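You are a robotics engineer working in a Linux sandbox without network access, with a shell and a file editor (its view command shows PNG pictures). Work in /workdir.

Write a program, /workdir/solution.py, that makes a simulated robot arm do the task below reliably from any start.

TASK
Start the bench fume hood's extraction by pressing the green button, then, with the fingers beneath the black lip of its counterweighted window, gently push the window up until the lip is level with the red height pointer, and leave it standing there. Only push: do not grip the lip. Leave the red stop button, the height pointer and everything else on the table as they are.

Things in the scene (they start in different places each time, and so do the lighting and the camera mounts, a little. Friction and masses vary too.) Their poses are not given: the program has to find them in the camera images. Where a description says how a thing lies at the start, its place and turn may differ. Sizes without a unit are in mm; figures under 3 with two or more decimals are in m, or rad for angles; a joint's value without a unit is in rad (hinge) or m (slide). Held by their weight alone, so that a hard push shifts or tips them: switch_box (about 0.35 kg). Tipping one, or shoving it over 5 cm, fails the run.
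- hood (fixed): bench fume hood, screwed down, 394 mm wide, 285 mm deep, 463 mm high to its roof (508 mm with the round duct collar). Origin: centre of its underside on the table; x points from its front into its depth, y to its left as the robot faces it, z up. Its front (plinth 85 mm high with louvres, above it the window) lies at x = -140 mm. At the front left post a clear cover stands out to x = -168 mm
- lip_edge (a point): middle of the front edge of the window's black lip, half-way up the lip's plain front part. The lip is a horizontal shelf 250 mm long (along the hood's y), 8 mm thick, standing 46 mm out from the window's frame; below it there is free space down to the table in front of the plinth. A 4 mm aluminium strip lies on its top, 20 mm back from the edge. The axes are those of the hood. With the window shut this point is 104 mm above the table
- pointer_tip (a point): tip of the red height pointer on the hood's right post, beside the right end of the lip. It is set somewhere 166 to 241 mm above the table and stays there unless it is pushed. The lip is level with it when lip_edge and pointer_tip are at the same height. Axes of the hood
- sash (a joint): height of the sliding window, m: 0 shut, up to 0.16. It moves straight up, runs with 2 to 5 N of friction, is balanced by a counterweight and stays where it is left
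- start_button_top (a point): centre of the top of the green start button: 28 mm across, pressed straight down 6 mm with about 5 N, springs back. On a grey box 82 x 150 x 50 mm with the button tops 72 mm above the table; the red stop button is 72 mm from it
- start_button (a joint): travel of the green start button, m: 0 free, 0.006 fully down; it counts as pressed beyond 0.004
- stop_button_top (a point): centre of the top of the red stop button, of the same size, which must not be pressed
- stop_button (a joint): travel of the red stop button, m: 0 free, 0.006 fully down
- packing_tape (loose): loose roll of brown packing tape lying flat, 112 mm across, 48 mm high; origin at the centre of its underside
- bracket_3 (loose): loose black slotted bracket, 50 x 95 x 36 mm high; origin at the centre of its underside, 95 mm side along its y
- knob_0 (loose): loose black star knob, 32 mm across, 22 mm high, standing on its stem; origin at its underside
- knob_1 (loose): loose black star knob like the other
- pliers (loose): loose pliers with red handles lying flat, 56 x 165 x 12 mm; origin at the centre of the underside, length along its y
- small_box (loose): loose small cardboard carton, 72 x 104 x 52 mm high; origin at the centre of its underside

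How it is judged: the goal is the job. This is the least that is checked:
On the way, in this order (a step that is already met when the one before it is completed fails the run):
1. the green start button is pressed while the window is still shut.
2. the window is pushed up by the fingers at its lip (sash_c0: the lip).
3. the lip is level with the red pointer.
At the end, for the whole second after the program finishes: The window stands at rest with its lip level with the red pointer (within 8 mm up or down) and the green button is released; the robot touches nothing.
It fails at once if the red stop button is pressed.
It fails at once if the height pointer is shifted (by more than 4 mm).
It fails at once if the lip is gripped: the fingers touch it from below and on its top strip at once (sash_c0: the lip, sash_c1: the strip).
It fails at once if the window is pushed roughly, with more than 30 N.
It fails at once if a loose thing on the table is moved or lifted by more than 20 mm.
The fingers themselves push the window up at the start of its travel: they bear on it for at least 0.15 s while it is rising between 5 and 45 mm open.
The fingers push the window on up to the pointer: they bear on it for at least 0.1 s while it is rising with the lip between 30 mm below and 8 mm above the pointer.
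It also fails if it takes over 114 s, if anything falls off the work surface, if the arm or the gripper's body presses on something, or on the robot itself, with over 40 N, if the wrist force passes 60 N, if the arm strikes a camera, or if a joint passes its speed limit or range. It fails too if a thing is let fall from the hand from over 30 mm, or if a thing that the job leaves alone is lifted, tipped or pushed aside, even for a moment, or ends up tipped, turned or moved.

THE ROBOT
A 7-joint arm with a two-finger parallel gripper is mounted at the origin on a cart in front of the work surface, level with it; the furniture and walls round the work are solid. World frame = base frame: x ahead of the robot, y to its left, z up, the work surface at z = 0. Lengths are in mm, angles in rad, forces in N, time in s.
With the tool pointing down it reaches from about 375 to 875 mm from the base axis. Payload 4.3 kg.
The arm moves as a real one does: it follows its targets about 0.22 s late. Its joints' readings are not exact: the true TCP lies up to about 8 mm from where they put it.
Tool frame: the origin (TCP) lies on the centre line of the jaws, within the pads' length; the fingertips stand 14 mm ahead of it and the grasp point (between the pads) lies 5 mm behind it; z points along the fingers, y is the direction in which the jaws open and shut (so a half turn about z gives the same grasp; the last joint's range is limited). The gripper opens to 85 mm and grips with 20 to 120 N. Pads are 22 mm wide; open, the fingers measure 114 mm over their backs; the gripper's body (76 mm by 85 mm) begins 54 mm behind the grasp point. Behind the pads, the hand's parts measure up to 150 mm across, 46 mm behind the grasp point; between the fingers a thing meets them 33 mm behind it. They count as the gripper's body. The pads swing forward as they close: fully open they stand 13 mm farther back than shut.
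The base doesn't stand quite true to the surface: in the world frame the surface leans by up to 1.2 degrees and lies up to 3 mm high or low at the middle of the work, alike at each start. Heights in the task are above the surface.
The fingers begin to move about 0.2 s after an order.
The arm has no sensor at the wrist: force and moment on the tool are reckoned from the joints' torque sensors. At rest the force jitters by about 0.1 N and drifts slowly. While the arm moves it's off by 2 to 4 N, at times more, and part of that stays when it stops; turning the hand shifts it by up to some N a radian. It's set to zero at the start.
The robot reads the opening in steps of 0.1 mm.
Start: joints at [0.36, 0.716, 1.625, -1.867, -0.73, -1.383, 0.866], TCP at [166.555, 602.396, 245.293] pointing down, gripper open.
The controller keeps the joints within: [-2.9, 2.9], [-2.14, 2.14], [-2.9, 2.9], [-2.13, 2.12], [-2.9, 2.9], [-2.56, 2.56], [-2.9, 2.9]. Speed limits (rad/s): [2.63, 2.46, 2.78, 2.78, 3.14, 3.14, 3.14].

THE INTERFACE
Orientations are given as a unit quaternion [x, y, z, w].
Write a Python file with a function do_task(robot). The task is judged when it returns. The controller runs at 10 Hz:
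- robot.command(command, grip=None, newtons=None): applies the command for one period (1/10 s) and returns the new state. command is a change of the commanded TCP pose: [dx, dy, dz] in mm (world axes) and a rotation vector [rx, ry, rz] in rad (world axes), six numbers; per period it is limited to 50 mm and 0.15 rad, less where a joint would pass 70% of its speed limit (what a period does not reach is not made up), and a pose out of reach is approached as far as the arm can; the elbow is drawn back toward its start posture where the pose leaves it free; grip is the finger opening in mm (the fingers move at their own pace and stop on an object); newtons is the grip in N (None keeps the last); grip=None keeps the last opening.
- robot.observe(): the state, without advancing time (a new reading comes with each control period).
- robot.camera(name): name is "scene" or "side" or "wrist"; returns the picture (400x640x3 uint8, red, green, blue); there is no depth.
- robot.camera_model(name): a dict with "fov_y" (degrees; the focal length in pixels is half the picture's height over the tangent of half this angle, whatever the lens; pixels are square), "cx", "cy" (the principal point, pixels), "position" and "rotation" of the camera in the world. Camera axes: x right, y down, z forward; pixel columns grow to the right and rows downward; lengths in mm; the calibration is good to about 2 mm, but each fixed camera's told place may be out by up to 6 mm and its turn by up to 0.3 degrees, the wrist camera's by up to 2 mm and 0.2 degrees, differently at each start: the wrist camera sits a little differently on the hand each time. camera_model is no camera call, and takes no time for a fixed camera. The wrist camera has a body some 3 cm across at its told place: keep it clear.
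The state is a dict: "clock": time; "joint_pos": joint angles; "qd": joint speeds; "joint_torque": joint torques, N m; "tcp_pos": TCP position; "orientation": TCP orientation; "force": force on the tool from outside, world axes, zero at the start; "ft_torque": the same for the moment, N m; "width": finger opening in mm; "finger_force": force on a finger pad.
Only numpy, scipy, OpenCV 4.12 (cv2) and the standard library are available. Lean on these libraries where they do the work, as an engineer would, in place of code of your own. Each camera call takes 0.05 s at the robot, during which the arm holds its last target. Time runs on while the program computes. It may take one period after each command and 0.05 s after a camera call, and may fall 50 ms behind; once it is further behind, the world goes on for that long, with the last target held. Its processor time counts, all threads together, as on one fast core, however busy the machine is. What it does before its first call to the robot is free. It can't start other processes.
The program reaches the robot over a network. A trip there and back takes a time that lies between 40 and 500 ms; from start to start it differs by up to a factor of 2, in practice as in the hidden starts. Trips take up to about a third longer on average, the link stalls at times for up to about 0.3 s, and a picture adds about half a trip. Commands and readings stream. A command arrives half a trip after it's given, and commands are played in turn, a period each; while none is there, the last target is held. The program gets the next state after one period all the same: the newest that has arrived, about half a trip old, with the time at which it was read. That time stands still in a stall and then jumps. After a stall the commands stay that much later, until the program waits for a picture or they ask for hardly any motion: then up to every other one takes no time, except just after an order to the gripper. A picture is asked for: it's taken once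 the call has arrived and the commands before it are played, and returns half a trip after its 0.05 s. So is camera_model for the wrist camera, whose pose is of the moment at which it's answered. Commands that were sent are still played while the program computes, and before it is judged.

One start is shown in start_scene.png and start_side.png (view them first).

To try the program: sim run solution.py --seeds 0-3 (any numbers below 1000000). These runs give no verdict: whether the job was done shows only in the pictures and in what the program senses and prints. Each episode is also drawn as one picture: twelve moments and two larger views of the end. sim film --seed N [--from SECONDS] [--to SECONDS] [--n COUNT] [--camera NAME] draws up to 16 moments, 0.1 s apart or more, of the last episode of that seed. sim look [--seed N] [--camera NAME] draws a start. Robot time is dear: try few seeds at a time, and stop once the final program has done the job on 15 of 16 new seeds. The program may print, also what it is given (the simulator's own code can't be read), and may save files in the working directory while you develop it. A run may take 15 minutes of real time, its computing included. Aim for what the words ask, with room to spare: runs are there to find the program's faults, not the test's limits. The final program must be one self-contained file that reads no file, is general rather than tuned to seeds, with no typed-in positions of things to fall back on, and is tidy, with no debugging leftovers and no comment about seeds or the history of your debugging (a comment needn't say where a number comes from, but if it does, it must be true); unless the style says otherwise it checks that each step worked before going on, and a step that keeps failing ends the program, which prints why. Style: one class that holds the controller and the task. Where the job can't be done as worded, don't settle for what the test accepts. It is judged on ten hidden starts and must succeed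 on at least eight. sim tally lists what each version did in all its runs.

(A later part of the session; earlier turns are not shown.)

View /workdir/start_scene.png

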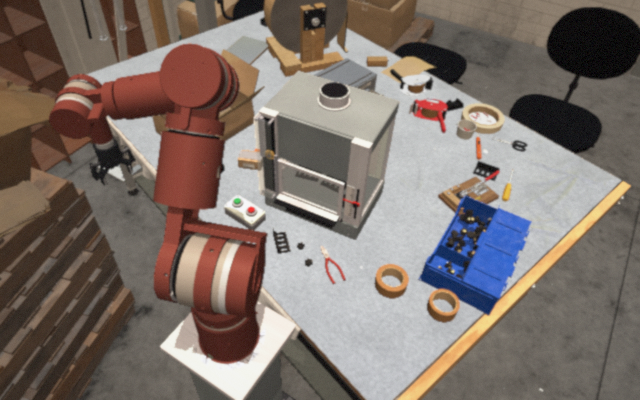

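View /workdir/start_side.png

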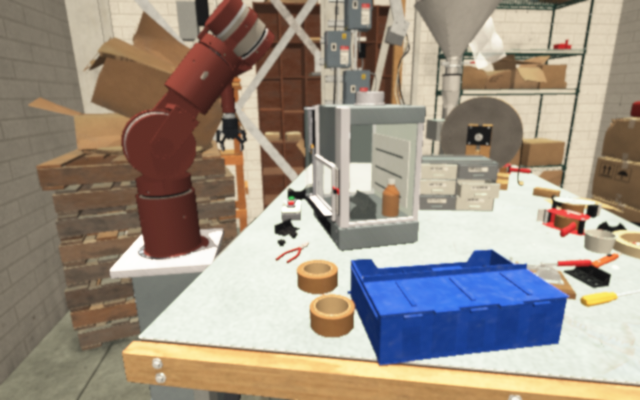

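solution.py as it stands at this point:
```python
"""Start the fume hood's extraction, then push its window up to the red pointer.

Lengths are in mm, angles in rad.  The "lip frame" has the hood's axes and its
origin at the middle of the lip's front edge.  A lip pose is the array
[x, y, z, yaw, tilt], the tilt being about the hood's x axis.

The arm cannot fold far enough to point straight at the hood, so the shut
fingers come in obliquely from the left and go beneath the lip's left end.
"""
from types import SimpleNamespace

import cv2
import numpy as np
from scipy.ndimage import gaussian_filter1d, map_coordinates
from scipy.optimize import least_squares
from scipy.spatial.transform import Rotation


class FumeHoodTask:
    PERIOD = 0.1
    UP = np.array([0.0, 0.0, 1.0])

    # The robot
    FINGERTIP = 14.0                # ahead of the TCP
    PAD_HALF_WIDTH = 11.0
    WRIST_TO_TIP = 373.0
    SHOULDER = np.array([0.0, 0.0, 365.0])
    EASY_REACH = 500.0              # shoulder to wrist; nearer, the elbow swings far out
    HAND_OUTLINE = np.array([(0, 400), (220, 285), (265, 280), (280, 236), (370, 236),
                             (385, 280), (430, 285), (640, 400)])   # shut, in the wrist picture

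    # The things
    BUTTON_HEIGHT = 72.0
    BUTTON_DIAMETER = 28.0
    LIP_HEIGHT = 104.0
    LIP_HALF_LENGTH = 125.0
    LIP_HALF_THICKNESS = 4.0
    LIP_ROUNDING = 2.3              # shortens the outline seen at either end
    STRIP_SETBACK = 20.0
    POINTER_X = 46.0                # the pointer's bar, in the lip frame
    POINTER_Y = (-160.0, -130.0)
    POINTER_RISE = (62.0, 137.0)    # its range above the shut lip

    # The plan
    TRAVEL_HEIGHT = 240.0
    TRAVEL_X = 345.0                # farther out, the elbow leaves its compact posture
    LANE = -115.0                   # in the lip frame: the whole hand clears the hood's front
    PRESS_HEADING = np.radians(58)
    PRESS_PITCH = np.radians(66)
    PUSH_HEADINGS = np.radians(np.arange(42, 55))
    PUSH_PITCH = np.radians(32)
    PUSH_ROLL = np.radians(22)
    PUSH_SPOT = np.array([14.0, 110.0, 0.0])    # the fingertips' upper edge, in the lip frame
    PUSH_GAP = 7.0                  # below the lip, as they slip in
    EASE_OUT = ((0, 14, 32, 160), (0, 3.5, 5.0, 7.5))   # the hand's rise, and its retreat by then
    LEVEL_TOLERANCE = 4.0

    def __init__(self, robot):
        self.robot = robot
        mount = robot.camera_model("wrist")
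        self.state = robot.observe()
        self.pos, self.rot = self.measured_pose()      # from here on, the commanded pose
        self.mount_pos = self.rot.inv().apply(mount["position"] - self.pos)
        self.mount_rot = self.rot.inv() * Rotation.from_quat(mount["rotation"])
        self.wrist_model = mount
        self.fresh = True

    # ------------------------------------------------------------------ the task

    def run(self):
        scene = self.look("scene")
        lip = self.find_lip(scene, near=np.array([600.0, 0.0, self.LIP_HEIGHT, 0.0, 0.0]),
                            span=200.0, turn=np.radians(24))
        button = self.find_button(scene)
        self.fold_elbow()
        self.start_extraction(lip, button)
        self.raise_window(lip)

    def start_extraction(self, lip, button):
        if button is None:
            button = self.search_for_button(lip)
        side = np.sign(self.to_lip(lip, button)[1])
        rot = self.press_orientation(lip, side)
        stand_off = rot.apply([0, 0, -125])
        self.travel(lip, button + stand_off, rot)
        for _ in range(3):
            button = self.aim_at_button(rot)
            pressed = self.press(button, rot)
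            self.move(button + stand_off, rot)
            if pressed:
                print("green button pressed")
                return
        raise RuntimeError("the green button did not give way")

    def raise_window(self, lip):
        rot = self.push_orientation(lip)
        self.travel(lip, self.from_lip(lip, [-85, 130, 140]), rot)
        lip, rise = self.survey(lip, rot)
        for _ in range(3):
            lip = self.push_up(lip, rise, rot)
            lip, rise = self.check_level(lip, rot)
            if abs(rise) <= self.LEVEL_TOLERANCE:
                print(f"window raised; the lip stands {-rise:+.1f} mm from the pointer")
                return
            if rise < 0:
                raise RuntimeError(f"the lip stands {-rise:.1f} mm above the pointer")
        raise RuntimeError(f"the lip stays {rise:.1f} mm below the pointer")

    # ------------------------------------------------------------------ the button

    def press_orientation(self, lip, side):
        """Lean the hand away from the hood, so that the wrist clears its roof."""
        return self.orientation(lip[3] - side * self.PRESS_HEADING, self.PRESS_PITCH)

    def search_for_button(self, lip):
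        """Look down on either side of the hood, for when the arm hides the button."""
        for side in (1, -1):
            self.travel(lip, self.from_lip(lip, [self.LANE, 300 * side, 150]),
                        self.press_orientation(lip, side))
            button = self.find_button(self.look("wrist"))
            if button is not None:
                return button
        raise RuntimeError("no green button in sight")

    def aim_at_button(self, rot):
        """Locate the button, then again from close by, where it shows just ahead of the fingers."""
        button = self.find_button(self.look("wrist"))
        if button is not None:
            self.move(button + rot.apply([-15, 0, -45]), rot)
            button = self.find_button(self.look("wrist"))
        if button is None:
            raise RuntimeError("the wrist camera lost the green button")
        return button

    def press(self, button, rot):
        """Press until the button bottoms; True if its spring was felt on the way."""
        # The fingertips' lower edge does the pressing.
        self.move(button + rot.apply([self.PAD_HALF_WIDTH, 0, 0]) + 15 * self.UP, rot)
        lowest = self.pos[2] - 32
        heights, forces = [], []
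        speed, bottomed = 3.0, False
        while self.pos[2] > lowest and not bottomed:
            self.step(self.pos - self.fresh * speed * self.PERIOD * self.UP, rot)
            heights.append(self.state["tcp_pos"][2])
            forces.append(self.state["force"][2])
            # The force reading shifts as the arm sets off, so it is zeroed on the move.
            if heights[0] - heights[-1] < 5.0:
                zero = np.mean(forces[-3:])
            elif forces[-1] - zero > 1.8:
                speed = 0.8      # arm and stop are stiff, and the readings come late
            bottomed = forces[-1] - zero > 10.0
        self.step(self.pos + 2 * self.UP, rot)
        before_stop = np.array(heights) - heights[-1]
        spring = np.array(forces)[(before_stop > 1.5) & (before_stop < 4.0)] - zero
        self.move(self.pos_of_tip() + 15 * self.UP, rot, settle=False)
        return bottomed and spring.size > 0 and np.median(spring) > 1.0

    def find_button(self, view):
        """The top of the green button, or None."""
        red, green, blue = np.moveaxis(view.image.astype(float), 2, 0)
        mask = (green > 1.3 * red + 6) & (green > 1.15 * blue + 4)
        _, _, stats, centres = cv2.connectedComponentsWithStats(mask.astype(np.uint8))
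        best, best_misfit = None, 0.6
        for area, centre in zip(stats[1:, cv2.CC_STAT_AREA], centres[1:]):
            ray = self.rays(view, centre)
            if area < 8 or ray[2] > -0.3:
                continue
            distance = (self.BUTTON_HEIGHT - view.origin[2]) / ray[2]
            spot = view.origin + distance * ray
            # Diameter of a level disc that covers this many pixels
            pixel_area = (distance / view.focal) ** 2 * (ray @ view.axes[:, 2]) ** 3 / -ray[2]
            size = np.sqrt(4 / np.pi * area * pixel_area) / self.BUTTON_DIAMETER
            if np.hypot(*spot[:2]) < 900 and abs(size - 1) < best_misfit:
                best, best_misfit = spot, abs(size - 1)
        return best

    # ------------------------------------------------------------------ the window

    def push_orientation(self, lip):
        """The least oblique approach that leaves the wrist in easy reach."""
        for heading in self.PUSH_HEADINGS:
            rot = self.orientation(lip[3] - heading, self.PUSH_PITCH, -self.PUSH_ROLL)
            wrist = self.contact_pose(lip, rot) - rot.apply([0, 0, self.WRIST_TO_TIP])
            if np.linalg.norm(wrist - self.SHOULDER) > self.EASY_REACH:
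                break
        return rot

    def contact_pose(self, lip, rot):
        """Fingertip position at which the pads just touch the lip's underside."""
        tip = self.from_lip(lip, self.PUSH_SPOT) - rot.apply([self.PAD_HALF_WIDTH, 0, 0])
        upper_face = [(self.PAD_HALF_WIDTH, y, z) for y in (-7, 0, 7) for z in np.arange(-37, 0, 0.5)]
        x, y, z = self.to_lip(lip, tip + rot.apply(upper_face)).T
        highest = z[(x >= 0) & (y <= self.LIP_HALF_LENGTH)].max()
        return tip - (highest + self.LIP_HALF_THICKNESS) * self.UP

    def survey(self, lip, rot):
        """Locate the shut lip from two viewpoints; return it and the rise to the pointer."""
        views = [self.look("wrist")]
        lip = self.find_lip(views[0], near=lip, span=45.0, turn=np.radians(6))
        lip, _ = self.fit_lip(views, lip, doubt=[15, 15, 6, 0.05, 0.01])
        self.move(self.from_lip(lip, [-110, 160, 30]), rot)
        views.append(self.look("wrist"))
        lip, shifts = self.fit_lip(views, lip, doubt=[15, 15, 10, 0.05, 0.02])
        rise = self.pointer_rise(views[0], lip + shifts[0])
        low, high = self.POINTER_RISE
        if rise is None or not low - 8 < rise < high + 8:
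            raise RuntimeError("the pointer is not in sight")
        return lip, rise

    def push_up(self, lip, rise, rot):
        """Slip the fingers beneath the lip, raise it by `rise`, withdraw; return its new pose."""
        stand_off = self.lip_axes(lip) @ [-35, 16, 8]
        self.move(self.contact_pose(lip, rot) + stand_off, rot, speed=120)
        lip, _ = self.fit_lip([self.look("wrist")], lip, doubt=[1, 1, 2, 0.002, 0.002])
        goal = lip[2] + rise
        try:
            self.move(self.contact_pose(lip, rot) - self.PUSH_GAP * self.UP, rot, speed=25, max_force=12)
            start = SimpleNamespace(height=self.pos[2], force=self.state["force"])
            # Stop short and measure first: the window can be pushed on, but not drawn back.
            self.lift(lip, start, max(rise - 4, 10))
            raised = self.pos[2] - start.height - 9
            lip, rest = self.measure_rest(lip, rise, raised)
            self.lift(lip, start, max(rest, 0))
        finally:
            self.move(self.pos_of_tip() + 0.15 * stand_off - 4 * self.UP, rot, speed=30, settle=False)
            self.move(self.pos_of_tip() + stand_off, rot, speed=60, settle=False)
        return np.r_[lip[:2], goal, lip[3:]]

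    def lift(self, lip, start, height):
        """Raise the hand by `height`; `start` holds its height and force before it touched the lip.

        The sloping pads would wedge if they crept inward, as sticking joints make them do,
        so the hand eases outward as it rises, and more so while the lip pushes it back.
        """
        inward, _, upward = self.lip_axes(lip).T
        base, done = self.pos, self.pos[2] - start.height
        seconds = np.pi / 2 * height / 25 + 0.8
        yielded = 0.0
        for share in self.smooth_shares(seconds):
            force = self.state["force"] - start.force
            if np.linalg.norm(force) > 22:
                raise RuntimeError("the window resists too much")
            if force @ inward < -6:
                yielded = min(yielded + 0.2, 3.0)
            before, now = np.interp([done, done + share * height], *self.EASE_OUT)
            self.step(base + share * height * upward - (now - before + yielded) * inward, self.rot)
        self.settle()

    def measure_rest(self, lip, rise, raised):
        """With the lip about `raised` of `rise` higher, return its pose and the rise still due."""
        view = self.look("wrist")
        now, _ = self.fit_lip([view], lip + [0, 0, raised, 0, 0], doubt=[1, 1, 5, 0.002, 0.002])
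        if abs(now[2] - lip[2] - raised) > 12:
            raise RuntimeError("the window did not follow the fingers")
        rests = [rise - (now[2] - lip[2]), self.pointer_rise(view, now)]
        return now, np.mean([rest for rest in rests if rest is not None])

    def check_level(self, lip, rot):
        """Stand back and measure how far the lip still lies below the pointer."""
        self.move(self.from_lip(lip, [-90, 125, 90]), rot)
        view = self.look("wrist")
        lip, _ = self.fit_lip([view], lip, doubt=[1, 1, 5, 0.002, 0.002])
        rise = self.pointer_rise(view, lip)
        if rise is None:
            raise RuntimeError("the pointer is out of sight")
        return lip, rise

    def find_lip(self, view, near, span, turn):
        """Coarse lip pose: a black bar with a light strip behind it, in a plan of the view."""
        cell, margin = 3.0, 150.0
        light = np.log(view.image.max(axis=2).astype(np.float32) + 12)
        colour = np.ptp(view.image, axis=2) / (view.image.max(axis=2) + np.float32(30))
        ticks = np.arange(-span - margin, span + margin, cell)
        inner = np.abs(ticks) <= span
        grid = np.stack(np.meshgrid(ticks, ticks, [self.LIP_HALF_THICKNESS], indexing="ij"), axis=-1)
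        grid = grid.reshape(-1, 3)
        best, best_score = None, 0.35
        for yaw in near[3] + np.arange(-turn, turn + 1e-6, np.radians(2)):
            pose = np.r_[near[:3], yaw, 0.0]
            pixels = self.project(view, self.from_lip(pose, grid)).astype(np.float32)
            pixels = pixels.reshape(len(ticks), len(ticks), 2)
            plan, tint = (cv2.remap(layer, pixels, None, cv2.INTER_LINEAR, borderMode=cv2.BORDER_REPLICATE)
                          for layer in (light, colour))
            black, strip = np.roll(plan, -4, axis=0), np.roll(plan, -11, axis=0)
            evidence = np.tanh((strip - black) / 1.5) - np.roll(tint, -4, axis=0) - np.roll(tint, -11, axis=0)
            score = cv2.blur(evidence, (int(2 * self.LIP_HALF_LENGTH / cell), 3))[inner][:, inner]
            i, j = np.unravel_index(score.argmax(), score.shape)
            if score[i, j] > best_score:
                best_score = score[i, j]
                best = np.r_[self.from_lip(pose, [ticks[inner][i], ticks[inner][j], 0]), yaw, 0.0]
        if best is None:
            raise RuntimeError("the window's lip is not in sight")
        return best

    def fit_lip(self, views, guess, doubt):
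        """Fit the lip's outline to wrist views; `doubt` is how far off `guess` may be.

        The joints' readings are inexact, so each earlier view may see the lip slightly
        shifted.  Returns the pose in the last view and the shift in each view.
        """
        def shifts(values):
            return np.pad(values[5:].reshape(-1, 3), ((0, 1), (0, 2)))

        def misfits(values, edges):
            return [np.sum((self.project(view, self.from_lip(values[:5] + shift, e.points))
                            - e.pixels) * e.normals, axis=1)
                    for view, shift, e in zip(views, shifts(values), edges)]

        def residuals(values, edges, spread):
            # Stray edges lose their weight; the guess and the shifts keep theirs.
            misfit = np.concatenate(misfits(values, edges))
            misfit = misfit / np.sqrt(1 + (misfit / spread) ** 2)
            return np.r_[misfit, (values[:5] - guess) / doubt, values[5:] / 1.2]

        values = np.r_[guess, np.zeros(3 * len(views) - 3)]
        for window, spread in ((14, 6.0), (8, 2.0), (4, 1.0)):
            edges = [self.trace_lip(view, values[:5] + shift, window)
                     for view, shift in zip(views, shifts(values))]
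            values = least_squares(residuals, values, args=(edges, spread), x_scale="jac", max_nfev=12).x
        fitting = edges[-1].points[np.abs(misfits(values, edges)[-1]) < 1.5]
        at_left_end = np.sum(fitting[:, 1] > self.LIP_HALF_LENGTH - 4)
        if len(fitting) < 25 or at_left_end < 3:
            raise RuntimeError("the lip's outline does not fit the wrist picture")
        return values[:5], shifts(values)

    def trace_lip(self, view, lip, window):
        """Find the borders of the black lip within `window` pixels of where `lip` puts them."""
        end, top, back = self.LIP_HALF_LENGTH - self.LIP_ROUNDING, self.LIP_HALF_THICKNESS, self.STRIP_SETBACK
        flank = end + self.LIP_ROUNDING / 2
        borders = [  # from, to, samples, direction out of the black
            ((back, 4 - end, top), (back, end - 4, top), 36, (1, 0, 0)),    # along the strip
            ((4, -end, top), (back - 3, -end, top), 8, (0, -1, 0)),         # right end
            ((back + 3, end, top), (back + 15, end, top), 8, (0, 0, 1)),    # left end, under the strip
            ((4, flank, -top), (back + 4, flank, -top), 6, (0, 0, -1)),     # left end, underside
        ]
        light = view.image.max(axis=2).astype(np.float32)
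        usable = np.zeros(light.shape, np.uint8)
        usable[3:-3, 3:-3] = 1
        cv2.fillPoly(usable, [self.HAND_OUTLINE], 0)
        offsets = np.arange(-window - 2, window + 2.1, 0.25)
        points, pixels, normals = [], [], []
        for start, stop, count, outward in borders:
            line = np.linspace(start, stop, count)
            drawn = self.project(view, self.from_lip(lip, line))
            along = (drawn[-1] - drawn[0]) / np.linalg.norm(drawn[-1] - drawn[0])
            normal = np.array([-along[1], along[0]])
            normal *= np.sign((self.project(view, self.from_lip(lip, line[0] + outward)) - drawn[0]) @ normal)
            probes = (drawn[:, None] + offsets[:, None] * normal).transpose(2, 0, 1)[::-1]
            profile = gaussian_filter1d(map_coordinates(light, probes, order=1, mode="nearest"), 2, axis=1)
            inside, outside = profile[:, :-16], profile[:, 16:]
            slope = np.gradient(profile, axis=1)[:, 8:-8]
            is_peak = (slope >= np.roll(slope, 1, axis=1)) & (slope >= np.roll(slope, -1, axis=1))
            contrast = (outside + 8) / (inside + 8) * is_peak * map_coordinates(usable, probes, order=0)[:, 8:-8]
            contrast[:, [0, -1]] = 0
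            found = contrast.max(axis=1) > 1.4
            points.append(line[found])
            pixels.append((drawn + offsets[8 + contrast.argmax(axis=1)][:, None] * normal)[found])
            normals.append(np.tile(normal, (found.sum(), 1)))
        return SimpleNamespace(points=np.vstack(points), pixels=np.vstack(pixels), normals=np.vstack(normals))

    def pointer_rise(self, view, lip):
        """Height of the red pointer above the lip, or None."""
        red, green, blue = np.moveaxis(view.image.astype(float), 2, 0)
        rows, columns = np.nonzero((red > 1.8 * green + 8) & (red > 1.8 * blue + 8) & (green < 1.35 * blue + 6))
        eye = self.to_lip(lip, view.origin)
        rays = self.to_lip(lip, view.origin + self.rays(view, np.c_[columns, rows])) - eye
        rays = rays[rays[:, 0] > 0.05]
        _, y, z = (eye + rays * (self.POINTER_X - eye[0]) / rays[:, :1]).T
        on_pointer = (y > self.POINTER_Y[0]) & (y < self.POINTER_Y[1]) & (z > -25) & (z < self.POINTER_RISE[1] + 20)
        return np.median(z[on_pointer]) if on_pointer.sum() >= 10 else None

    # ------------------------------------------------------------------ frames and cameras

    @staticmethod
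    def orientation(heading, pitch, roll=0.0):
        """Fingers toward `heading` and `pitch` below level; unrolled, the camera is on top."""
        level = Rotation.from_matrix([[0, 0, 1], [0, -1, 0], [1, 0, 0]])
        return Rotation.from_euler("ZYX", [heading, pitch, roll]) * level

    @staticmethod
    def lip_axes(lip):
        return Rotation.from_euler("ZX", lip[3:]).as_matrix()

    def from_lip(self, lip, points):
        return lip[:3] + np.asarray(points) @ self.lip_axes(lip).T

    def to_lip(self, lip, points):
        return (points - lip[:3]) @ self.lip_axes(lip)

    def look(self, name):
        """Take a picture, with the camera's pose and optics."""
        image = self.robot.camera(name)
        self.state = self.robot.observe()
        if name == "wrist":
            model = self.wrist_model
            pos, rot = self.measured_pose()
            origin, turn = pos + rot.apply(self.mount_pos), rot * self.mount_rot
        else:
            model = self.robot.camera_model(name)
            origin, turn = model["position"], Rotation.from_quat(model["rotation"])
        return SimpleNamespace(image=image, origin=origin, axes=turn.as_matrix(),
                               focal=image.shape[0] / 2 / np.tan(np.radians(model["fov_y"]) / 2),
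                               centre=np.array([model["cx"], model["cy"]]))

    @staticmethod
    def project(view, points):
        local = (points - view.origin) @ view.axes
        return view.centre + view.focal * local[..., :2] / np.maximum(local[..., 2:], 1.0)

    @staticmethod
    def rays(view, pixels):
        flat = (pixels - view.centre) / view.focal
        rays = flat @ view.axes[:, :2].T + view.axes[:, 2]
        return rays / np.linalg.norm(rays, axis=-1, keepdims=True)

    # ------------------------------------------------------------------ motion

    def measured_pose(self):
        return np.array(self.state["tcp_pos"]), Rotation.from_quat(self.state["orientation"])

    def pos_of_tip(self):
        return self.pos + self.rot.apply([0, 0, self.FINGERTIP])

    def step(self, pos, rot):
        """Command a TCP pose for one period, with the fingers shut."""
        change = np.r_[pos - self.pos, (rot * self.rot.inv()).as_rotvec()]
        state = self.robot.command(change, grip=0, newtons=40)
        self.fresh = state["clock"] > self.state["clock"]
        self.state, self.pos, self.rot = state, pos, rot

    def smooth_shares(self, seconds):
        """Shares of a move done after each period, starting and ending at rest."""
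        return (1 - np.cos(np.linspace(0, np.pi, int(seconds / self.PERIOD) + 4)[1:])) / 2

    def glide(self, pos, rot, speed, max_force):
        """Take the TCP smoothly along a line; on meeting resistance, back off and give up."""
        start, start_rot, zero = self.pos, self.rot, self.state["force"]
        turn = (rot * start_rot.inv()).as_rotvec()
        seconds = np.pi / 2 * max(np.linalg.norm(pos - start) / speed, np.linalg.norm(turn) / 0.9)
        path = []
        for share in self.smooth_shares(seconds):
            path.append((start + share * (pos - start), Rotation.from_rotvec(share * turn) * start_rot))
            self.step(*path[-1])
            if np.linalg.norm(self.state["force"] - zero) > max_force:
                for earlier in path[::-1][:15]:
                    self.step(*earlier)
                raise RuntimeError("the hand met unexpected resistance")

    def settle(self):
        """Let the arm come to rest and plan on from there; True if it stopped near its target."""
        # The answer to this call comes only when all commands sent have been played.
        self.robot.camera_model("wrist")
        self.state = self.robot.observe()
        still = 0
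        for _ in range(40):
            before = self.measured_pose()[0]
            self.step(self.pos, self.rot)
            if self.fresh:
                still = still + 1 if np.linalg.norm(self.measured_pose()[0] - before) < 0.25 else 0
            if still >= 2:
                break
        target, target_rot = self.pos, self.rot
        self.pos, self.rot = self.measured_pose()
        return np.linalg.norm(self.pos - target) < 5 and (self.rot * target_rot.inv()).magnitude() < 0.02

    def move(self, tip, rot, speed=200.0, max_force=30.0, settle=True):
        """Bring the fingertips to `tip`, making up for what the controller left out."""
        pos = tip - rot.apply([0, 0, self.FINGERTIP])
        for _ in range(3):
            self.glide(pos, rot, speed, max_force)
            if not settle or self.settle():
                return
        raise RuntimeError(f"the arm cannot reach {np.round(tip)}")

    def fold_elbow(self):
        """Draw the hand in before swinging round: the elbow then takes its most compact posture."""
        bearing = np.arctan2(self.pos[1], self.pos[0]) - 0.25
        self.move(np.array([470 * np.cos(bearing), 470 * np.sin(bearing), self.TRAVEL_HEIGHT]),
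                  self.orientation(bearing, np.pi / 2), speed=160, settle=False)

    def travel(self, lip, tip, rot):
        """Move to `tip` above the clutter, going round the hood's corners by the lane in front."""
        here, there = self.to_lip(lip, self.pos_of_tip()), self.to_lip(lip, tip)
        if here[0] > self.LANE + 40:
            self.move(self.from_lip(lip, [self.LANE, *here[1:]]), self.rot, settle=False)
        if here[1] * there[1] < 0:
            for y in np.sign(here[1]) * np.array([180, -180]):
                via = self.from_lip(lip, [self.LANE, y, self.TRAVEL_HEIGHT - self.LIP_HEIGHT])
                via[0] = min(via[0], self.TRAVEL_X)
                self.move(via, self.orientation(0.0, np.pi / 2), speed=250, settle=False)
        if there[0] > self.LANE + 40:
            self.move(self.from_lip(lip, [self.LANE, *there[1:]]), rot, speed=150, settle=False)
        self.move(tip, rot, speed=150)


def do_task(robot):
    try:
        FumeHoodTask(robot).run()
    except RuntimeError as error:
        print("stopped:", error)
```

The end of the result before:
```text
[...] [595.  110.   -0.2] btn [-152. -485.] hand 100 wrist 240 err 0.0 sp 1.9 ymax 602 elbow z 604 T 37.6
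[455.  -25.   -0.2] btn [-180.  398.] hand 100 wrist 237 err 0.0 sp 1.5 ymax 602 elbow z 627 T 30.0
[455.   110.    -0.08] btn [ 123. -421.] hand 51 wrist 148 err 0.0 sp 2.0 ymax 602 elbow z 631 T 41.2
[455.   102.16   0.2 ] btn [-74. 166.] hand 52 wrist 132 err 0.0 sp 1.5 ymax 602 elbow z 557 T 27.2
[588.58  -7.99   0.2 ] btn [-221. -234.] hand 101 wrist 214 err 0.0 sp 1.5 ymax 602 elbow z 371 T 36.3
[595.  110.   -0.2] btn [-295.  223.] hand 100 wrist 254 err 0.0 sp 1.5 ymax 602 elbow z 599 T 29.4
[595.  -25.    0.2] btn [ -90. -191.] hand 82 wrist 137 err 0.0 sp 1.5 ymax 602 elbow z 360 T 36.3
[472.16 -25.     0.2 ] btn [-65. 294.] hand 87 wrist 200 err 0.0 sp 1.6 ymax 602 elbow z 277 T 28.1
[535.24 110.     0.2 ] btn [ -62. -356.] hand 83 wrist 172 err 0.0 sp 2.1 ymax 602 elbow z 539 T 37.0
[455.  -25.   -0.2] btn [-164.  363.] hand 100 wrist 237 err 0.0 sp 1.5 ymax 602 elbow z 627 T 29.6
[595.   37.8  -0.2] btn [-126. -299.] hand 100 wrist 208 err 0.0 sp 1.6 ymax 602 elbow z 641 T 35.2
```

```bash
cd /workdir; python3 - <<'E'
s=open('solution.py').read()
def rep(a,b,n=1):
    global s
    assert s.count(a)==n,a
    s=s.replace(a,b)
rep("+ 15 * self.UP, rot)\n        lowest = self.pos[2] - 32","+ 17 * self.UP, rot)\n        lowest = self.pos[2] - 34")
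rep("speed, bottomed = 3.0, False","speed, zero, bottomed = 3.0, 0.0, False")
rep("            self.step(self.pos - self.fresh * speed * self.PERIOD * self.UP, rot)\n","            advance = speed * self.PERIOD if self.fresh else 0.0\n            self.step(self.pos - advance * self.UP, rot)\n")
rep("        self.fresh = True\n","        self.fresh = True                              # False while the link stalls\n")
rep("pos_of_tip","tip_pos",s.count("pos_of_tip"))
rep("""        \"\"\"Fingertip position at""","""        \"\"\"Fingertip position at""")
rep("contact_pose","contact_pos",s.count("contact_pose"))
rep("""        \"\"\"Locate the shut lip from two viewpoints; return it and the rise to the pointer.\"\"\"
""","""        \"\"\"Locate the shut lip from two viewpoints; return it and the rise to the pointer.\"\"\"
        self.travel(lip, self.from_lip(lip, [-85, 130, 140]), rot)
""")
rep("""        self.travel(lip, self.from_lip(lip, [-85, 130, 140]), rot)
        lip, rise = self.survey""","""        lip, rise = self.survey""")
rep("    PUSH_GAP = 7.0                  # below","    PUSH_GAP = 7.0                              # below")
rep("""            black, strip = np.roll(plan, -4, axis=0), np.roll(plan, -11, axis=0)
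            evidence = np.tanh((strip - black) / 1.5) - np.roll(tint, -4, axis=0) - np.roll(tint, -11, axis=0)
""","""            black, strip = (np.roll(plan, -round(depth / cell), axis=0) for depth in (12, 33))
            tints = sum(np.roll(tint, -round(depth / cell), axis=0) for depth in (12, 33))
            evidence = np.tanh((strip - black) / 1.5) - tints
""")
rep("""            self.lift(lip, start, max(rise - 4, 10))
            raised = self.pos[2] - start.height - 9
            lip, rest = self.measure_rest(lip, rise, raised)
""","""            stroke = max(rise + self.LOST_STROKE - 13, 10)
            self.lift(lip, start, stroke)
            lip, rest = self.measure_rest(lip, rise, raised=stroke - self.LOST_STROKE)
""")
rep("    LEVEL_TOLERANCE","    LOST_STROKE = 10.0                          # about what the gap and the retreat take off the rise\n    LEVEL_TOLERANCE")
open('solution.py','w').write(s)
w=open('wrap.txt').read().replace('pos_of_tip','tip_pos').replace('contact_pose','contact_pos');open('wrap.txt','w').write(w)
E
cat solution.py; cat solution.py wrap.txt > probe.py; cat >> probe.py <<'E'
_m=Dev.measure_rest
def measure_rest(s,lip,rise,raised):
    l,r=_m(s,lip,rise,raised)
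    if not hasattr(s,'once'): s.once=1;r-=5
    return l,r
Dev.measure_rest=measure_rest
E
sim run probe.py --seeds 20
```

```text
"""Start the fume hood's extraction, then push its window up to the red pointer.

Lengths are in mm, angles in rad.  The "lip frame" has the hood's axes and its
origin at the middle of the lip's front edge.  A lip pose is the array
[x, y, z, yaw, tilt], the tilt being about the hood's x axis.

The arm cannot fold far enough to point straight at the hood, so the shut
fingers come in obliquely from the left and go beneath the lip's left end.
"""
from types import SimpleNamespace

import cv2
import numpy as np
from scipy.ndimage import gaussian_filter1d, map_coordinates
from scipy.optimize import least_squares
from scipy.spatial.transform import Rotation


class FumeHoodTask:
    PERIOD = 0.1
    UP = np.array([0.0, 0.0, 1.0])

    # The robot
    FINGERTIP = 14.0                # ahead of the TCP
    PAD_HALF_WIDTH = 11.0
    WRIST_TO_TIP = 373.0
    SHOULDER = np.array([0.0, 0.0, 365.0])
    EASY_REACH = 500.0              # shoulder to wrist; nearer, the elbow swings far out
    HAND_OUTLINE = np.array([(0, 400), (220, 285), (265, 280), (280, 236), (370, 236),
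                             (385, 280), (430, 285), (640, 400)])   # shut, in the wrist picture

    # The things
    BUTTON_HEIGHT = 72.0
    BUTTON_DIAMETER = 28.0
    LIP_HEIGHT = 104.0
    LIP_HALF_LENGTH = 125.0
    LIP_HALF_THICKNESS = 4.0
    LIP_ROUNDING = 2.3              # shortens the outline seen at either end
    STRIP_SETBACK = 20.0
    POINTER_X = 46.0                # the pointer's bar, in the lip frame
    POINTER_Y = (-160.0, -130.0)
    POINTER_RISE = (62.0, 137.0)    # its range above the shut lip

    # The plan
    TRAVEL_HEIGHT = 240.0
    TRAVEL_X = 345.0                # farther out, the elbow leaves its compact posture
    LANE = -115.0                   # in the lip frame: the whole hand clears the hood's front
    PRESS_HEADING = np.radians(58)
    PRESS_PITCH = np.radians(66)
    PUSH_HEADINGS = np.radians(np.arange(42, 55))
    PUSH_PITCH = np.radians(32)
    PUSH_ROLL = np.radians(22)
    PUSH_SPOT = np.array([14.0, 110.0, 0.0])    # the fingertips' upper edge, in the lip frame
    PUSH_GAP = 7.0                              # below the lip, as they slip in
    EASE_OUT = ((0, 14, 32, 160), (0, 3.5, 5.0, 7.5))   # the hand's rise, and its retreat by then
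    LOST_STROKE = 10.0                          # about what the gap and the retreat take off the rise
    LEVEL_TOLERANCE = 4.0

    def __init__(self, robot):
        self.robot = robot
        mount = robot.camera_model("wrist")
        self.state = robot.observe()
        self.pos, self.rot = self.measured_pose()      # from here on, the commanded pose
        self.mount_pos = self.rot.inv().apply(mount["position"] - self.pos)
        self.mount_rot = self.rot.inv() * Rotation.from_quat(mount["rotation"])
        self.wrist_model = mount
        self.fresh = True                              # False while the link stalls

    # ------------------------------------------------------------------ the task

    def run(self):
        scene = self.look("scene")
        lip = self.find_lip(scene, near=np.array([600.0, 0.0, self.LIP_HEIGHT, 0.0, 0.0]),
                            span=200.0, turn=np.radians(24))
        button = self.find_button(scene)
        self.fold_elbow()
        self.start_extraction(lip, button)
        self.raise_window(lip)

    def start_extraction(self, lip, button):
        if button is None:
            button = self.search_for_button(lip)
        side = np.sign(self.to_lip(lip, button)[1])
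        rot = self.press_orientation(lip, side)
        stand_off = rot.apply([0, 0, -125])
        self.travel(lip, button + stand_off, rot)
        for _ in range(3):
            button = self.aim_at_button(rot)
            pressed = self.press(button, rot)
            self.move(button + stand_off, rot)
            if pressed:
                print("green button pressed")
                return
        raise RuntimeError("the green button did not give way")

    def raise_window(self, lip):
        rot = self.push_orientation(lip)
        lip, rise = self.survey(lip, rot)
        for _ in range(3):
            lip = self.push_up(lip, rise, rot)
            lip, rise = self.check_level(lip, rot)
            if abs(rise) <= self.LEVEL_TOLERANCE:
                print(f"window raised; the lip stands {-rise:+.1f} mm from the pointer")
                return
            if rise < 0:
                raise RuntimeError(f"the lip stands {-rise:.1f} mm above the pointer")
        raise RuntimeError(f"the lip stays {rise:.1f} mm below the pointer")

    # ------------------------------------------------------------------ the button

    def press_orientation(self, lip, side):
        """Lean the hand away from the hood, so that the wrist clears its roof."""
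        return self.orientation(lip[3] - side * self.PRESS_HEADING, self.PRESS_PITCH)

    def search_for_button(self, lip):
        """Look down on either side of the hood, for when the arm hides the button."""
        for side in (1, -1):
            self.travel(lip, self.from_lip(lip, [self.LANE, 300 * side, 150]),
                        self.press_orientation(lip, side))
            button = self.find_button(self.look("wrist"))
            if button is not None:
                return button
        raise RuntimeError("no green button in sight")

    def aim_at_button(self, rot):
        """Locate the button, then again from close by, where it shows just ahead of the fingers."""
        button = self.find_button(self.look("wrist"))
        if button is not None:
            self.move(button + rot.apply([-15, 0, -45]), rot)
            button = self.find_button(self.look("wrist"))
        if button is None:
            raise RuntimeError("the wrist camera lost the green button")
        return button

    def press(self, button, rot):
        """Press until the button bottoms; True if its spring was felt on the way."""
        # The fingertips' lower edge does the pressing.
        self.move(button + rot.apply([self.PAD_HALF_WIDTH, 0, 0]) + 17 * self.UP, rot)
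        lowest = self.pos[2] - 34
        heights, forces = [], []
        speed, zero, bottomed = 3.0, 0.0, False
        while self.pos[2] > lowest and not bottomed:
            advance = speed * self.PERIOD if self.fresh else 0.0
            self.step(self.pos - advance * self.UP, rot)
            heights.append(self.state["tcp_pos"][2])
            forces.append(self.state["force"][2])
            # The force reading shifts as the arm sets off, so it is zeroed on the move.
            if heights[0] - heights[-1] < 5.0:
                zero = np.mean(forces[-3:])
            elif forces[-1] - zero > 1.8:
                speed = 0.8      # arm and stop are stiff, and the readings come late
            bottomed = forces[-1] - zero > 10.0
        self.step(self.pos + 2 * self.UP, rot)
        before_stop = np.array(heights) - heights[-1]
        spring = np.array(forces)[(before_stop > 1.5) & (before_stop < 4.0)] - zero
        self.move(self.tip_pos() + 15 * self.UP, rot, settle=False)
        return bottomed and spring.size > 0 and np.median(spring) > 1.0

    def find_button(self, view):
        """The top of the green button, or None."""
        red, green, blue = np.moveaxis(view.image.astype(float), 2, 0)
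        mask = (green > 1.3 * red + 6) & (green > 1.15 * blue + 4)
        _, _, stats, centres = cv2.connectedComponentsWithStats(mask.astype(np.uint8))
        best, best_misfit = None, 0.6
        for area, centre in zip(stats[1:, cv2.CC_STAT_AREA], centres[1:]):
            ray = self.rays(view, centre)
            if area < 8 or ray[2] > -0.3:
                continue
            distance = (self.BUTTON_HEIGHT - view.origin[2]) / ray[2]
            spot = view.origin + distance * ray
            # Diameter of a level disc that covers this many pixels
            pixel_area = (distance / view.focal) ** 2 * (ray @ view.axes[:, 2]) ** 3 / -ray[2]
            size = np.sqrt(4 / np.pi * area * pixel_area) / self.BUTTON_DIAMETER
            if np.hypot(*spot[:2]) < 900 and abs(size - 1) < best_misfit:
                best, best_misfit = spot, abs(size - 1)
        return best

    # ------------------------------------------------------------------ the window

    def push_orientation(self, lip):
        """The least oblique approach that leaves the wrist in easy reach."""
        for heading in self.PUSH_HEADINGS:
            rot = self.orientation(lip[3] - heading, self.PUSH_PITCH, -self.PUSH_ROLL)
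            wrist = self.contact_pos(lip, rot) - rot.apply([0, 0, self.WRIST_TO_TIP])
            if np.linalg.norm(wrist - self.SHOULDER) > self.EASY_REACH:
                break
        return rot

    def contact_pos(self, lip, rot):
        """Fingertip position at which the pads just touch the lip's underside."""
        tip = self.from_lip(lip, self.PUSH_SPOT) - rot.apply([self.PAD_HALF_WIDTH, 0, 0])
        upper_face = [(self.PAD_HALF_WIDTH, y, z) for y in (-7, 0, 7) for z in np.arange(-37, 0, 0.5)]
        x, y, z = self.to_lip(lip, tip + rot.apply(upper_face)).T
        highest = z[(x >= 0) & (y <= self.LIP_HALF_LENGTH)].max()
        return tip - (highest + self.LIP_HALF_THICKNESS) * self.UP

    def survey(self, lip, rot):
        """Locate the shut lip from two viewpoints; return it and the rise to the pointer."""
        self.travel(lip, self.from_lip(lip, [-85, 130, 140]), rot)
        views = [self.look("wrist")]
        lip = self.find_lip(views[0], near=lip, span=45.0, turn=np.radians(6))
        lip, _ = self.fit_lip(views, lip, doubt=[15, 15, 6, 0.05, 0.01])
        self.move(self.from_lip(lip, [-110, 160, 30]), rot)
        views.append(self.look("wrist"))
        lip, shifts = self.fit_lip(views, lip, doubt=[15, 15, 10, 0.05, 0.02])
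        rise = self.pointer_rise(views[0], lip + shifts[0])
        low, high = self.POINTER_RISE
        if rise is None or not low - 8 < rise < high + 8:
            raise RuntimeError("the pointer is not in sight")
        return lip, rise

    def push_up(self, lip, rise, rot):
        """Slip the fingers beneath the lip, raise it by `rise`, withdraw; return its new pose."""
        stand_off = self.lip_axes(lip) @ [-35, 16, 8]
        self.move(self.contact_pos(lip, rot) + stand_off, rot, speed=120)
        lip, _ = self.fit_lip([self.look("wrist")], lip, doubt=[1, 1, 2, 0.002, 0.002])
        goal = lip[2] + rise
        try:
            self.move(self.contact_pos(lip, rot) - self.PUSH_GAP * self.UP, rot, speed=25, max_force=12)
            start = SimpleNamespace(height=self.pos[2], force=self.state["force"])
            # Stop short and measure first: the window can be pushed on, but not drawn back.
            stroke = max(rise + self.LOST_STROKE - 13, 10)
            self.lift(lip, start, stroke)
            lip, rest = self.measure_rest(lip, rise, raised=stroke - self.LOST_STROKE)
            self.lift(lip, start, max(rest, 0))
        finally:
            self.move(self.tip_pos() + 0.15 * stand_off - 4 * self.UP, rot, speed=30, settle=False)
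            self.move(self.tip_pos() + stand_off, rot, speed=60, settle=False)
        return np.r_[lip[:2], goal, lip[3:]]

    def lift(self, lip, start, height):
        """Raise the hand by `height`; `start` holds its height and force before it touched the lip.

        The sloping pads would wedge if they crept inward, as sticking joints make them do,
        so the hand eases outward as it rises, and more so while the lip pushes it back.
        """
        inward, _, upward = self.lip_axes(lip).T
        base, done = self.pos, self.pos[2] - start.height
        seconds = np.pi / 2 * height / 25 + 0.8
        yielded = 0.0
        for share in self.smooth_shares(seconds):
            force = self.state["force"] - start.force
            if np.linalg.norm(force) > 22:
                raise RuntimeError("the window resists too much")
            if force @ inward < -6:
                yielded = min(yielded + 0.2, 3.0)
            before, now = np.interp([done, done + share * height], *self.EASE_OUT)
            self.step(base + share * height * upward - (now - before + yielded) * inward, self.rot)
        self.settle()

    def measure_rest(self, lip, rise, raised):
        """With the lip about `raised` of `rise` higher, return its pose and the rise still due."""
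        view = self.look("wrist")
        now, _ = self.fit_lip([view], lip + [0, 0, raised, 0, 0], doubt=[1, 1, 5, 0.002, 0.002])
        if abs(now[2] - lip[2] - raised) > 12:
            raise RuntimeError("the window did not follow the fingers")
        rests = [rise - (now[2] - lip[2]), self.pointer_rise(view, now)]
        return now, np.mean([rest for rest in rests if rest is not None])

    def check_level(self, lip, rot):
        """Stand back and measure how far the lip still lies below the pointer."""
        self.move(self.from_lip(lip, [-90, 125, 90]), rot)
        view = self.look("wrist")
        lip, _ = self.fit_lip([view], lip, doubt=[1, 1, 5, 0.002, 0.002])
        rise = self.pointer_rise(view, lip)
        if rise is None:
            raise RuntimeError("the pointer is out of sight")
        return lip, rise

    def find_lip(self, view, near, span, turn):
        """Coarse lip pose: a black bar with a light strip behind it, in a plan of the view."""
        cell, margin = 3.0, 150.0
        light = np.log(view.image.max(axis=2).astype(np.float32) + 12)
        colour = np.ptp(view.image, axis=2) / (view.image.max(axis=2) + np.float32(30))
        ticks = np.arange(-span - margin, span + margin, cell)
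        inner = np.abs(ticks) <= span
        grid = np.stack(np.meshgrid(ticks, ticks, [self.LIP_HALF_THICKNESS], indexing="ij"), axis=-1)
        grid = grid.reshape(-1, 3)
        best, best_score = None, 0.35
        for yaw in near[3] + np.arange(-turn, turn + 1e-6, np.radians(2)):
            pose = np.r_[near[:3], yaw, 0.0]
            pixels = self.project(view, self.from_lip(pose, grid)).astype(np.float32)
            pixels = pixels.reshape(len(ticks), len(ticks), 2)
            plan, tint = (cv2.remap(layer, pixels, None, cv2.INTER_LINEAR, borderMode=cv2.BORDER_REPLICATE)
                          for layer in (light, colour))
            black, strip = (np.roll(plan, -round(depth / cell), axis=0) for depth in (12, 33))
            tints = sum(np.roll(tint, -round(depth / cell), axis=0) for depth in (12, 33))
            evidence = np.tanh((strip - black) / 1.5) - tints
            score = cv2.blur(evidence, (int(2 * self.LIP_HALF_LENGTH / cell), 3))[inner][:, inner]
            i, j = np.unravel_index(score.argmax(), score.shape)
            if score[i, j] > best_score:
                best_score = score[i, j]
                best = np.r_[self.from_lip(pose, [ticks[inner][i], ticks[inner][j], 0]), yaw, 0.0]
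        if best is None:
            raise RuntimeError("the window's lip is not in sight")
        return best

    def fit_lip(self, views, guess, doubt):
        """Fit the lip's outline to wrist views; `doubt` is how far off `guess` may be.

        The joints' readings are inexact, so each earlier view may see the lip slightly
        shifted.  Returns the pose in the last view and the shift in each view.
        """
        def shifts(values):
            return np.pad(values[5:].reshape(-1, 3), ((0, 1), (0, 2)))

        def misfits(values, edges):
            return [np.sum((self.project(view, self.from_lip(values[:5] + shift, e.points))
                            - e.pixels) * e.normals, axis=1)
                    for view, shift, e in zip(views, shifts(values), edges)]

        def residuals(values, edges, spread):
            # Stray edges lose their weight; the guess and the shifts keep theirs.
            misfit = np.concatenate(misfits(values, edges))
            misfit = misfit / np.sqrt(1 + (misfit / spread) ** 2)
            return np.r_[misfit, (values[:5] - guess) / doubt, values[5:] / 1.2]

        values = np.r_[guess, np.zeros(3 * len(views) - 3)]
        for window, spread in ((14, 6.0), (8, 2.0), (4, 1.0)):
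            edges = [self.trace_lip(view, values[:5] + shift, window)
                     for view, shift in zip(views, shifts(values))]
            values = least_squares(residuals, values, args=(edges, spread), x_scale="jac", max_nfev=12).x
        fitting = edges[-1].points[np.abs(misfits(values, edges)[-1]) < 1.5]
        at_left_end = np.sum(fitting[:, 1] > self.LIP_HALF_LENGTH - 4)
        if len(fitting) < 25 or at_left_end < 3:
            raise RuntimeError("the lip's outline does not fit the wrist picture")
        return values[:5], shifts(values)

    def trace_lip(self, view, lip, window):
        """Find the borders of the black lip within `window` pixels of where `lip` puts them."""
        end, top, back = self.LIP_HALF_LENGTH - self.LIP_ROUNDING, self.LIP_HALF_THICKNESS, self.STRIP_SETBACK
        flank = end + self.LIP_ROUNDING / 2
        borders = [  # from, to, samples, direction out of the black
            ((back, 4 - end, top), (back, end - 4, top), 36, (1, 0, 0)),    # along the strip
            ((4, -end, top), (back - 3, -end, top), 8, (0, -1, 0)),         # right end
            ((back + 3, end, top), (back + 15, end, top), 8, (0, 0, 1)),    # left end, under the strip
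            ((4, flank, -top), (back + 4, flank, -top), 6, (0, 0, -1)),     # left end, underside
        ]
        light = view.image.max(axis=2).astype(np.float32)
        usable = np.zeros(light.shape, np.uint8)
        usable[3:-3, 3:-3] = 1
        cv2.fillPoly(usable, [self.HAND_OUTLINE], 0)
        offsets = np.arange(-window - 2, window + 2.1, 0.25)
        points, pixels, normals = [], [], []
        for start, stop, count, outward in borders:
            line = np.linspace(start, stop, count)
            drawn = self.project(view, self.from_lip(lip, line))
            along = (drawn[-1] - drawn[0]) / np.linalg.norm(drawn[-1] - drawn[0])
            normal = np.array([-along[1], along[0]])
            normal *= np.sign((self.project(view, self.from_lip(lip, line[0] + outward)) - drawn[0]) @ normal)
            probes = (drawn[:, None] + offsets[:, None] * normal).transpose(2, 0, 1)[::-1]
            profile = gaussian_filter1d(map_coordinates(light, probes, order=1, mode="nearest"), 2, axis=1)
            inside, outside = profile[:, :-16], profile[:, 16:]
            slope = np.gradient(profile, axis=1)[:, 8:-8]
            is_peak = (slope >= np.roll(slope, 1, axis=1)) & (slope >= np.roll(slope, -1, axis=1))
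            contrast = (outside + 8) / (inside + 8) * is_peak * map_coordinates(usable, probes, order=0)[:, 8:-8]
            contrast[:, [0, -1]] = 0
            found = contrast.max(axis=1) > 1.4
            points.append(line[found])
            pixels.append((drawn + offsets[8 + contrast.argmax(axis=1)][:, None] * normal)[found])
            normals.append(np.tile(normal, (found.sum(), 1)))
        return SimpleNamespace(points=np.vstack(points), pixels=np.vstack(pixels), normals=np.vstack(normals))

    def pointer_rise(self, view, lip):
        """Height of the red pointer above the lip, or None."""
        red, green, blue = np.moveaxis(view.image.astype(float), 2, 0)
        rows, columns = np.nonzero((red > 1.8 * green + 8) & (red > 1.8 * blue + 8) & (green < 1.35 * blue + 6))
        eye = self.to_lip(lip, view.origin)
        rays = self.to_lip(lip, view.origin + self.rays(view, np.c_[columns, rows])) - eye
        rays = rays[rays[:, 0] > 0.05]
        _, y, z = (eye + rays * (self.POINTER_X - eye[0]) / rays[:, :1]).T
        on_pointer = (y > self.POINTER_Y[0]) & (y < self.POINTER_Y[1]) & (z > -25) & (z < self.POINTER_RISE[1] + 20)
        return np.median(z[on_pointer]) if on_pointer.sum() >= 10 else None

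    # ------------------------------------------------------------------ frames and cameras

    @staticmethod
    def orientation(heading, pitch, roll=0.0):
        """Fingers toward `heading` and `pitch` below level; unrolled, the camera is on top."""
        level = Rotation.from_matrix([[0, 0, 1], [0, -1, 0], [1, 0, 0]])
        return Rotation.from_euler("ZYX", [heading, pitch, roll]) * level

    @staticmethod
    def lip_axes(lip):
        return Rotation.from_euler("ZX", lip[3:]).as_matrix()

    def from_lip(self, lip, points):
        return lip[:3] + np.asarray(points) @ self.lip_axes(lip).T

    def to_lip(self, lip, points):
        return (points - lip[:3]) @ self.lip_axes(lip)

    def look(self, name):
        """Take a picture, with the camera's pose and optics."""
        image = self.robot.camera(name)
        self.state = self.robot.observe()
        if name == "wrist":
            model = self.wrist_model
            pos, rot = self.measured_pose()
            origin, turn = pos + rot.apply(self.mount_pos), rot * self.mount_rot
        else:
            model = self.robot.camera_model(name)
            origin, turn = model["position"], Rotation.from_quat(model["rotation"])
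        return SimpleNamespace(image=image, origin=origin, axes=turn.as_matrix(),
                               focal=image.shape[0] / 2 / np.tan(np.radians(model["fov_y"]) / 2),
                               centre=np.array([model["cx"], model["cy"]]))

    @staticmethod
    def project(view, points):
        local = (points - view.origin) @ view.axes
        return view.centre + view.focal * local[..., :2] / np.maximum(local[..., 2:], 1.0)

    @staticmethod
    def rays(view, pixels):
        flat = (pixels - view.centre) / view.focal
        rays = flat @ view.axes[:, :2].T + view.axes[:, 2]
        return rays / np.linalg.norm(rays, axis=-1, keepdims=True)

    # ------------------------------------------------------------------ motion

    def measured_pose(self):
        return np.array(self.state["tcp_pos"]), Rotation.from_quat(self.state["orientation"])

    def tip_pos(self):
        return self.pos + self.rot.apply([0, 0, self.FINGERTIP])

    def step(self, pos, rot):
        """Command a TCP pose for one period, with the fingers shut."""
        change = np.r_[pos - self.pos, (rot * self.rot.inv()).as_rotvec()]
        state = self.robot.command(change, grip=0, newtons=40)
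        self.fresh = state["clock"] > self.state["clock"]
        self.state, self.pos, self.rot = state, pos, rot

    def smooth_shares(self, seconds):
        """Shares of a move done after each period, starting and ending at rest."""
        return (1 - np.cos(np.linspace(0, np.pi, int(seconds / self.PERIOD) + 4)[1:])) / 2

    def glide(self, pos, rot, speed, max_force):
        """Take the TCP smoothly along a line; on meeting resistance, back off and give up."""
        start, start_rot, zero = self.pos, self.rot, self.state["force"]
        turn = (rot * start_rot.inv()).as_rotvec()
        seconds = np.pi / 2 * max(np.linalg.norm(pos - start) / speed, np.linalg.norm(turn) / 0.9)
        path = []
        for share in self.smooth_shares(seconds):
            path.append((start + share * (pos - start), Rotation.from_rotvec(share * turn) * start_rot))
            self.step(*path[-1])
            if np.linalg.norm(self.state["force"] - zero) > max_force:
                for earlier in path[::-1][:15]:
                    self.step(*earlier)
                raise RuntimeError("the hand met unexpected resistance")

    def settle(self):
        """Let the arm come to rest and plan on from there; True if it stopped near its target."""
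        # The answer to this call comes only when all commands sent have been played.
        self.robot.camera_model("wrist")
        self.state = self.robot.observe()
        still = 0
        for _ in range(40):
            before = self.measured_pose()[0]
            self.step(self.pos, self.rot)
            if self.fresh:
                still = still + 1 if np.linalg.norm(self.measured_pose()[0] - before) < 0.25 else 0
            if still >= 2:
                break
        target, target_rot = self.pos, self.rot
        self.pos, self.rot = self.measured_pose()
        return np.linalg.norm(self.pos - target) < 5 and (self.rot * target_rot.inv()).magnitude() < 0.02

    def move(self, tip, rot, speed=200.0, max_force=30.0, settle=True):
        """Bring the fingertips to `tip`, making up for what the controller left out."""
        pos = tip - rot.apply([0, 0, self.FINGERTIP])
        for _ in range(3):
            self.glide(pos, rot, speed, max_force)
            if not settle or self.settle():
                return
        raise RuntimeError(f"the arm cannot reach {np.round(tip)}")

    def fold_elbow(self):
        """Draw the hand in before swinging round: the elbow then takes its most compact posture."""
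        bearing = np.arctan2(self.pos[1], self.pos[0]) - 0.25
        self.move(np.array([470 * np.cos(bearing), 470 * np.sin(bearing), self.TRAVEL_HEIGHT]),
                  self.orientation(bearing, np.pi / 2), speed=160, settle=False)

    def travel(self, lip, tip, rot):
        """Move to `tip` above the clutter, going round the hood's corners by the lane in front."""
        here, there = self.to_lip(lip, self.tip_pos()), self.to_lip(lip, tip)
        if here[0] > self.LANE + 40:
            self.move(self.from_lip(lip, [self.LANE, *here[1:]]), self.rot, settle=False)
        if here[1] * there[1] < 0:
            for y in np.sign(here[1]) * np.array([180, -180]):
                via = self.from_lip(lip, [self.LANE, y, self.TRAVEL_HEIGHT - self.LIP_HEIGHT])
                via[0] = min(via[0], self.TRAVEL_X)
                self.move(via, self.orientation(0.0, np.pi / 2), speed=250, settle=False)
        if there[0] > self.LANE + 40:
            self.move(self.from_lip(lip, [self.LANE, *there[1:]]), rot, speed=150, settle=False)
        self.move(tip, rot, speed=150)


def do_task(robot):
    try:
        FumeHoodTask(robot).run()
    except RuntimeError as error:
        print("stopped:", error)
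seed 20: ran (74.48 s, 0.37 s of it while the program computed)
  peaks (forces smoothed over 0.04 s; joint_speed as a share of its limit): {'wrist_N': 15.92, 'joint_speed': 0.42}
  printed:
     26.8 press [445.6 336.2  72. ] True top by touch 70.6 peak 13.4
     28.0 force [  6.    0.9 -15.7] limit 30.0
    green button pressed
     29.6 heading 54.0 [454. -26.]
     34.6 off [ 1.1  2.7 -0.3] True
     35.0 lip [456.5 -15.8  99.4] [0.7 0.2] moved [ 5.1 -7.7 -4.6] []
     37.3 off [-1.2 -2.9  0.3] True
     37.6 lip [455.8 -16.   99.4] [0.9 0.6] moved [-0.7 -0.2 -0. ] [0.3 0.6 0.8]
     37.6 rise 94.3
     40.6 lip [455.7 -16.4 100.4] [0.9 0.6] moved [-0.1 -0.4  1.1] []
     43.4 force [1.8 1.  0.3] limit 12
     51.2 lift 91.3 peak [ 2.8  3.1 -4.7] end [ 2.4  2.3 -4.6] went [-6.1 -0.1 91.2] depth [  7.9 109.8]
     51.5 lip [455.9 -16.2 182.9] [0.9 0.6] moved [0.2 0.3 1.1] []
     51.5 rise 13.0
     53.5 lift 7.4 peak [ 2.   3.6 -4.7] end [ 2.   3.6 -4.7] went [-0.2 -0.2  7.5] depth [  7.4 108.5]
     57.9 lip [456.3 -14.1 189.8] [0.9 0.5] moved [ 0.4  2.  -5. ] []
     57.9 rise 5.2
     60.9 lip [455.7 -15.8 190.1] [0.9 0.6] moved [-0.6 -1.7  0.4] []
     63.8 force [-1.8  1.9 -1.1] limit 12
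     66.5 lift 10.0 peak [ 1.6  2.9 -5.8] end [ 1.6  2.9 -5.8] went [-2.3  0.1  9.9] depth [ 11.7 109.7]
     66.9 lip [455.8 -16.1 193.6] [0.9 0.6] moved [ 0.1 -0.2  3.5] []
     66.9 rise 5.6
     68.6 lift 3.7 peak [ 1.5  3.4 -6.1] end [ 1.3 -1.5 -4.8] went [-1.  -0.1  3.7] depth [ 10.6 109.7]
     73.0 lip [455.8 -14.8 196.4] [0.9 0.5] moved [-0.   1.3  1.1] []
     73.0 rise -0.9
    window raised; the lip stands +0.9 mm from the pointer
    d/r_1799223920388.pkl
seed 20 drawn, picture: /workdir/pics/film_37_20.png
1 run
```

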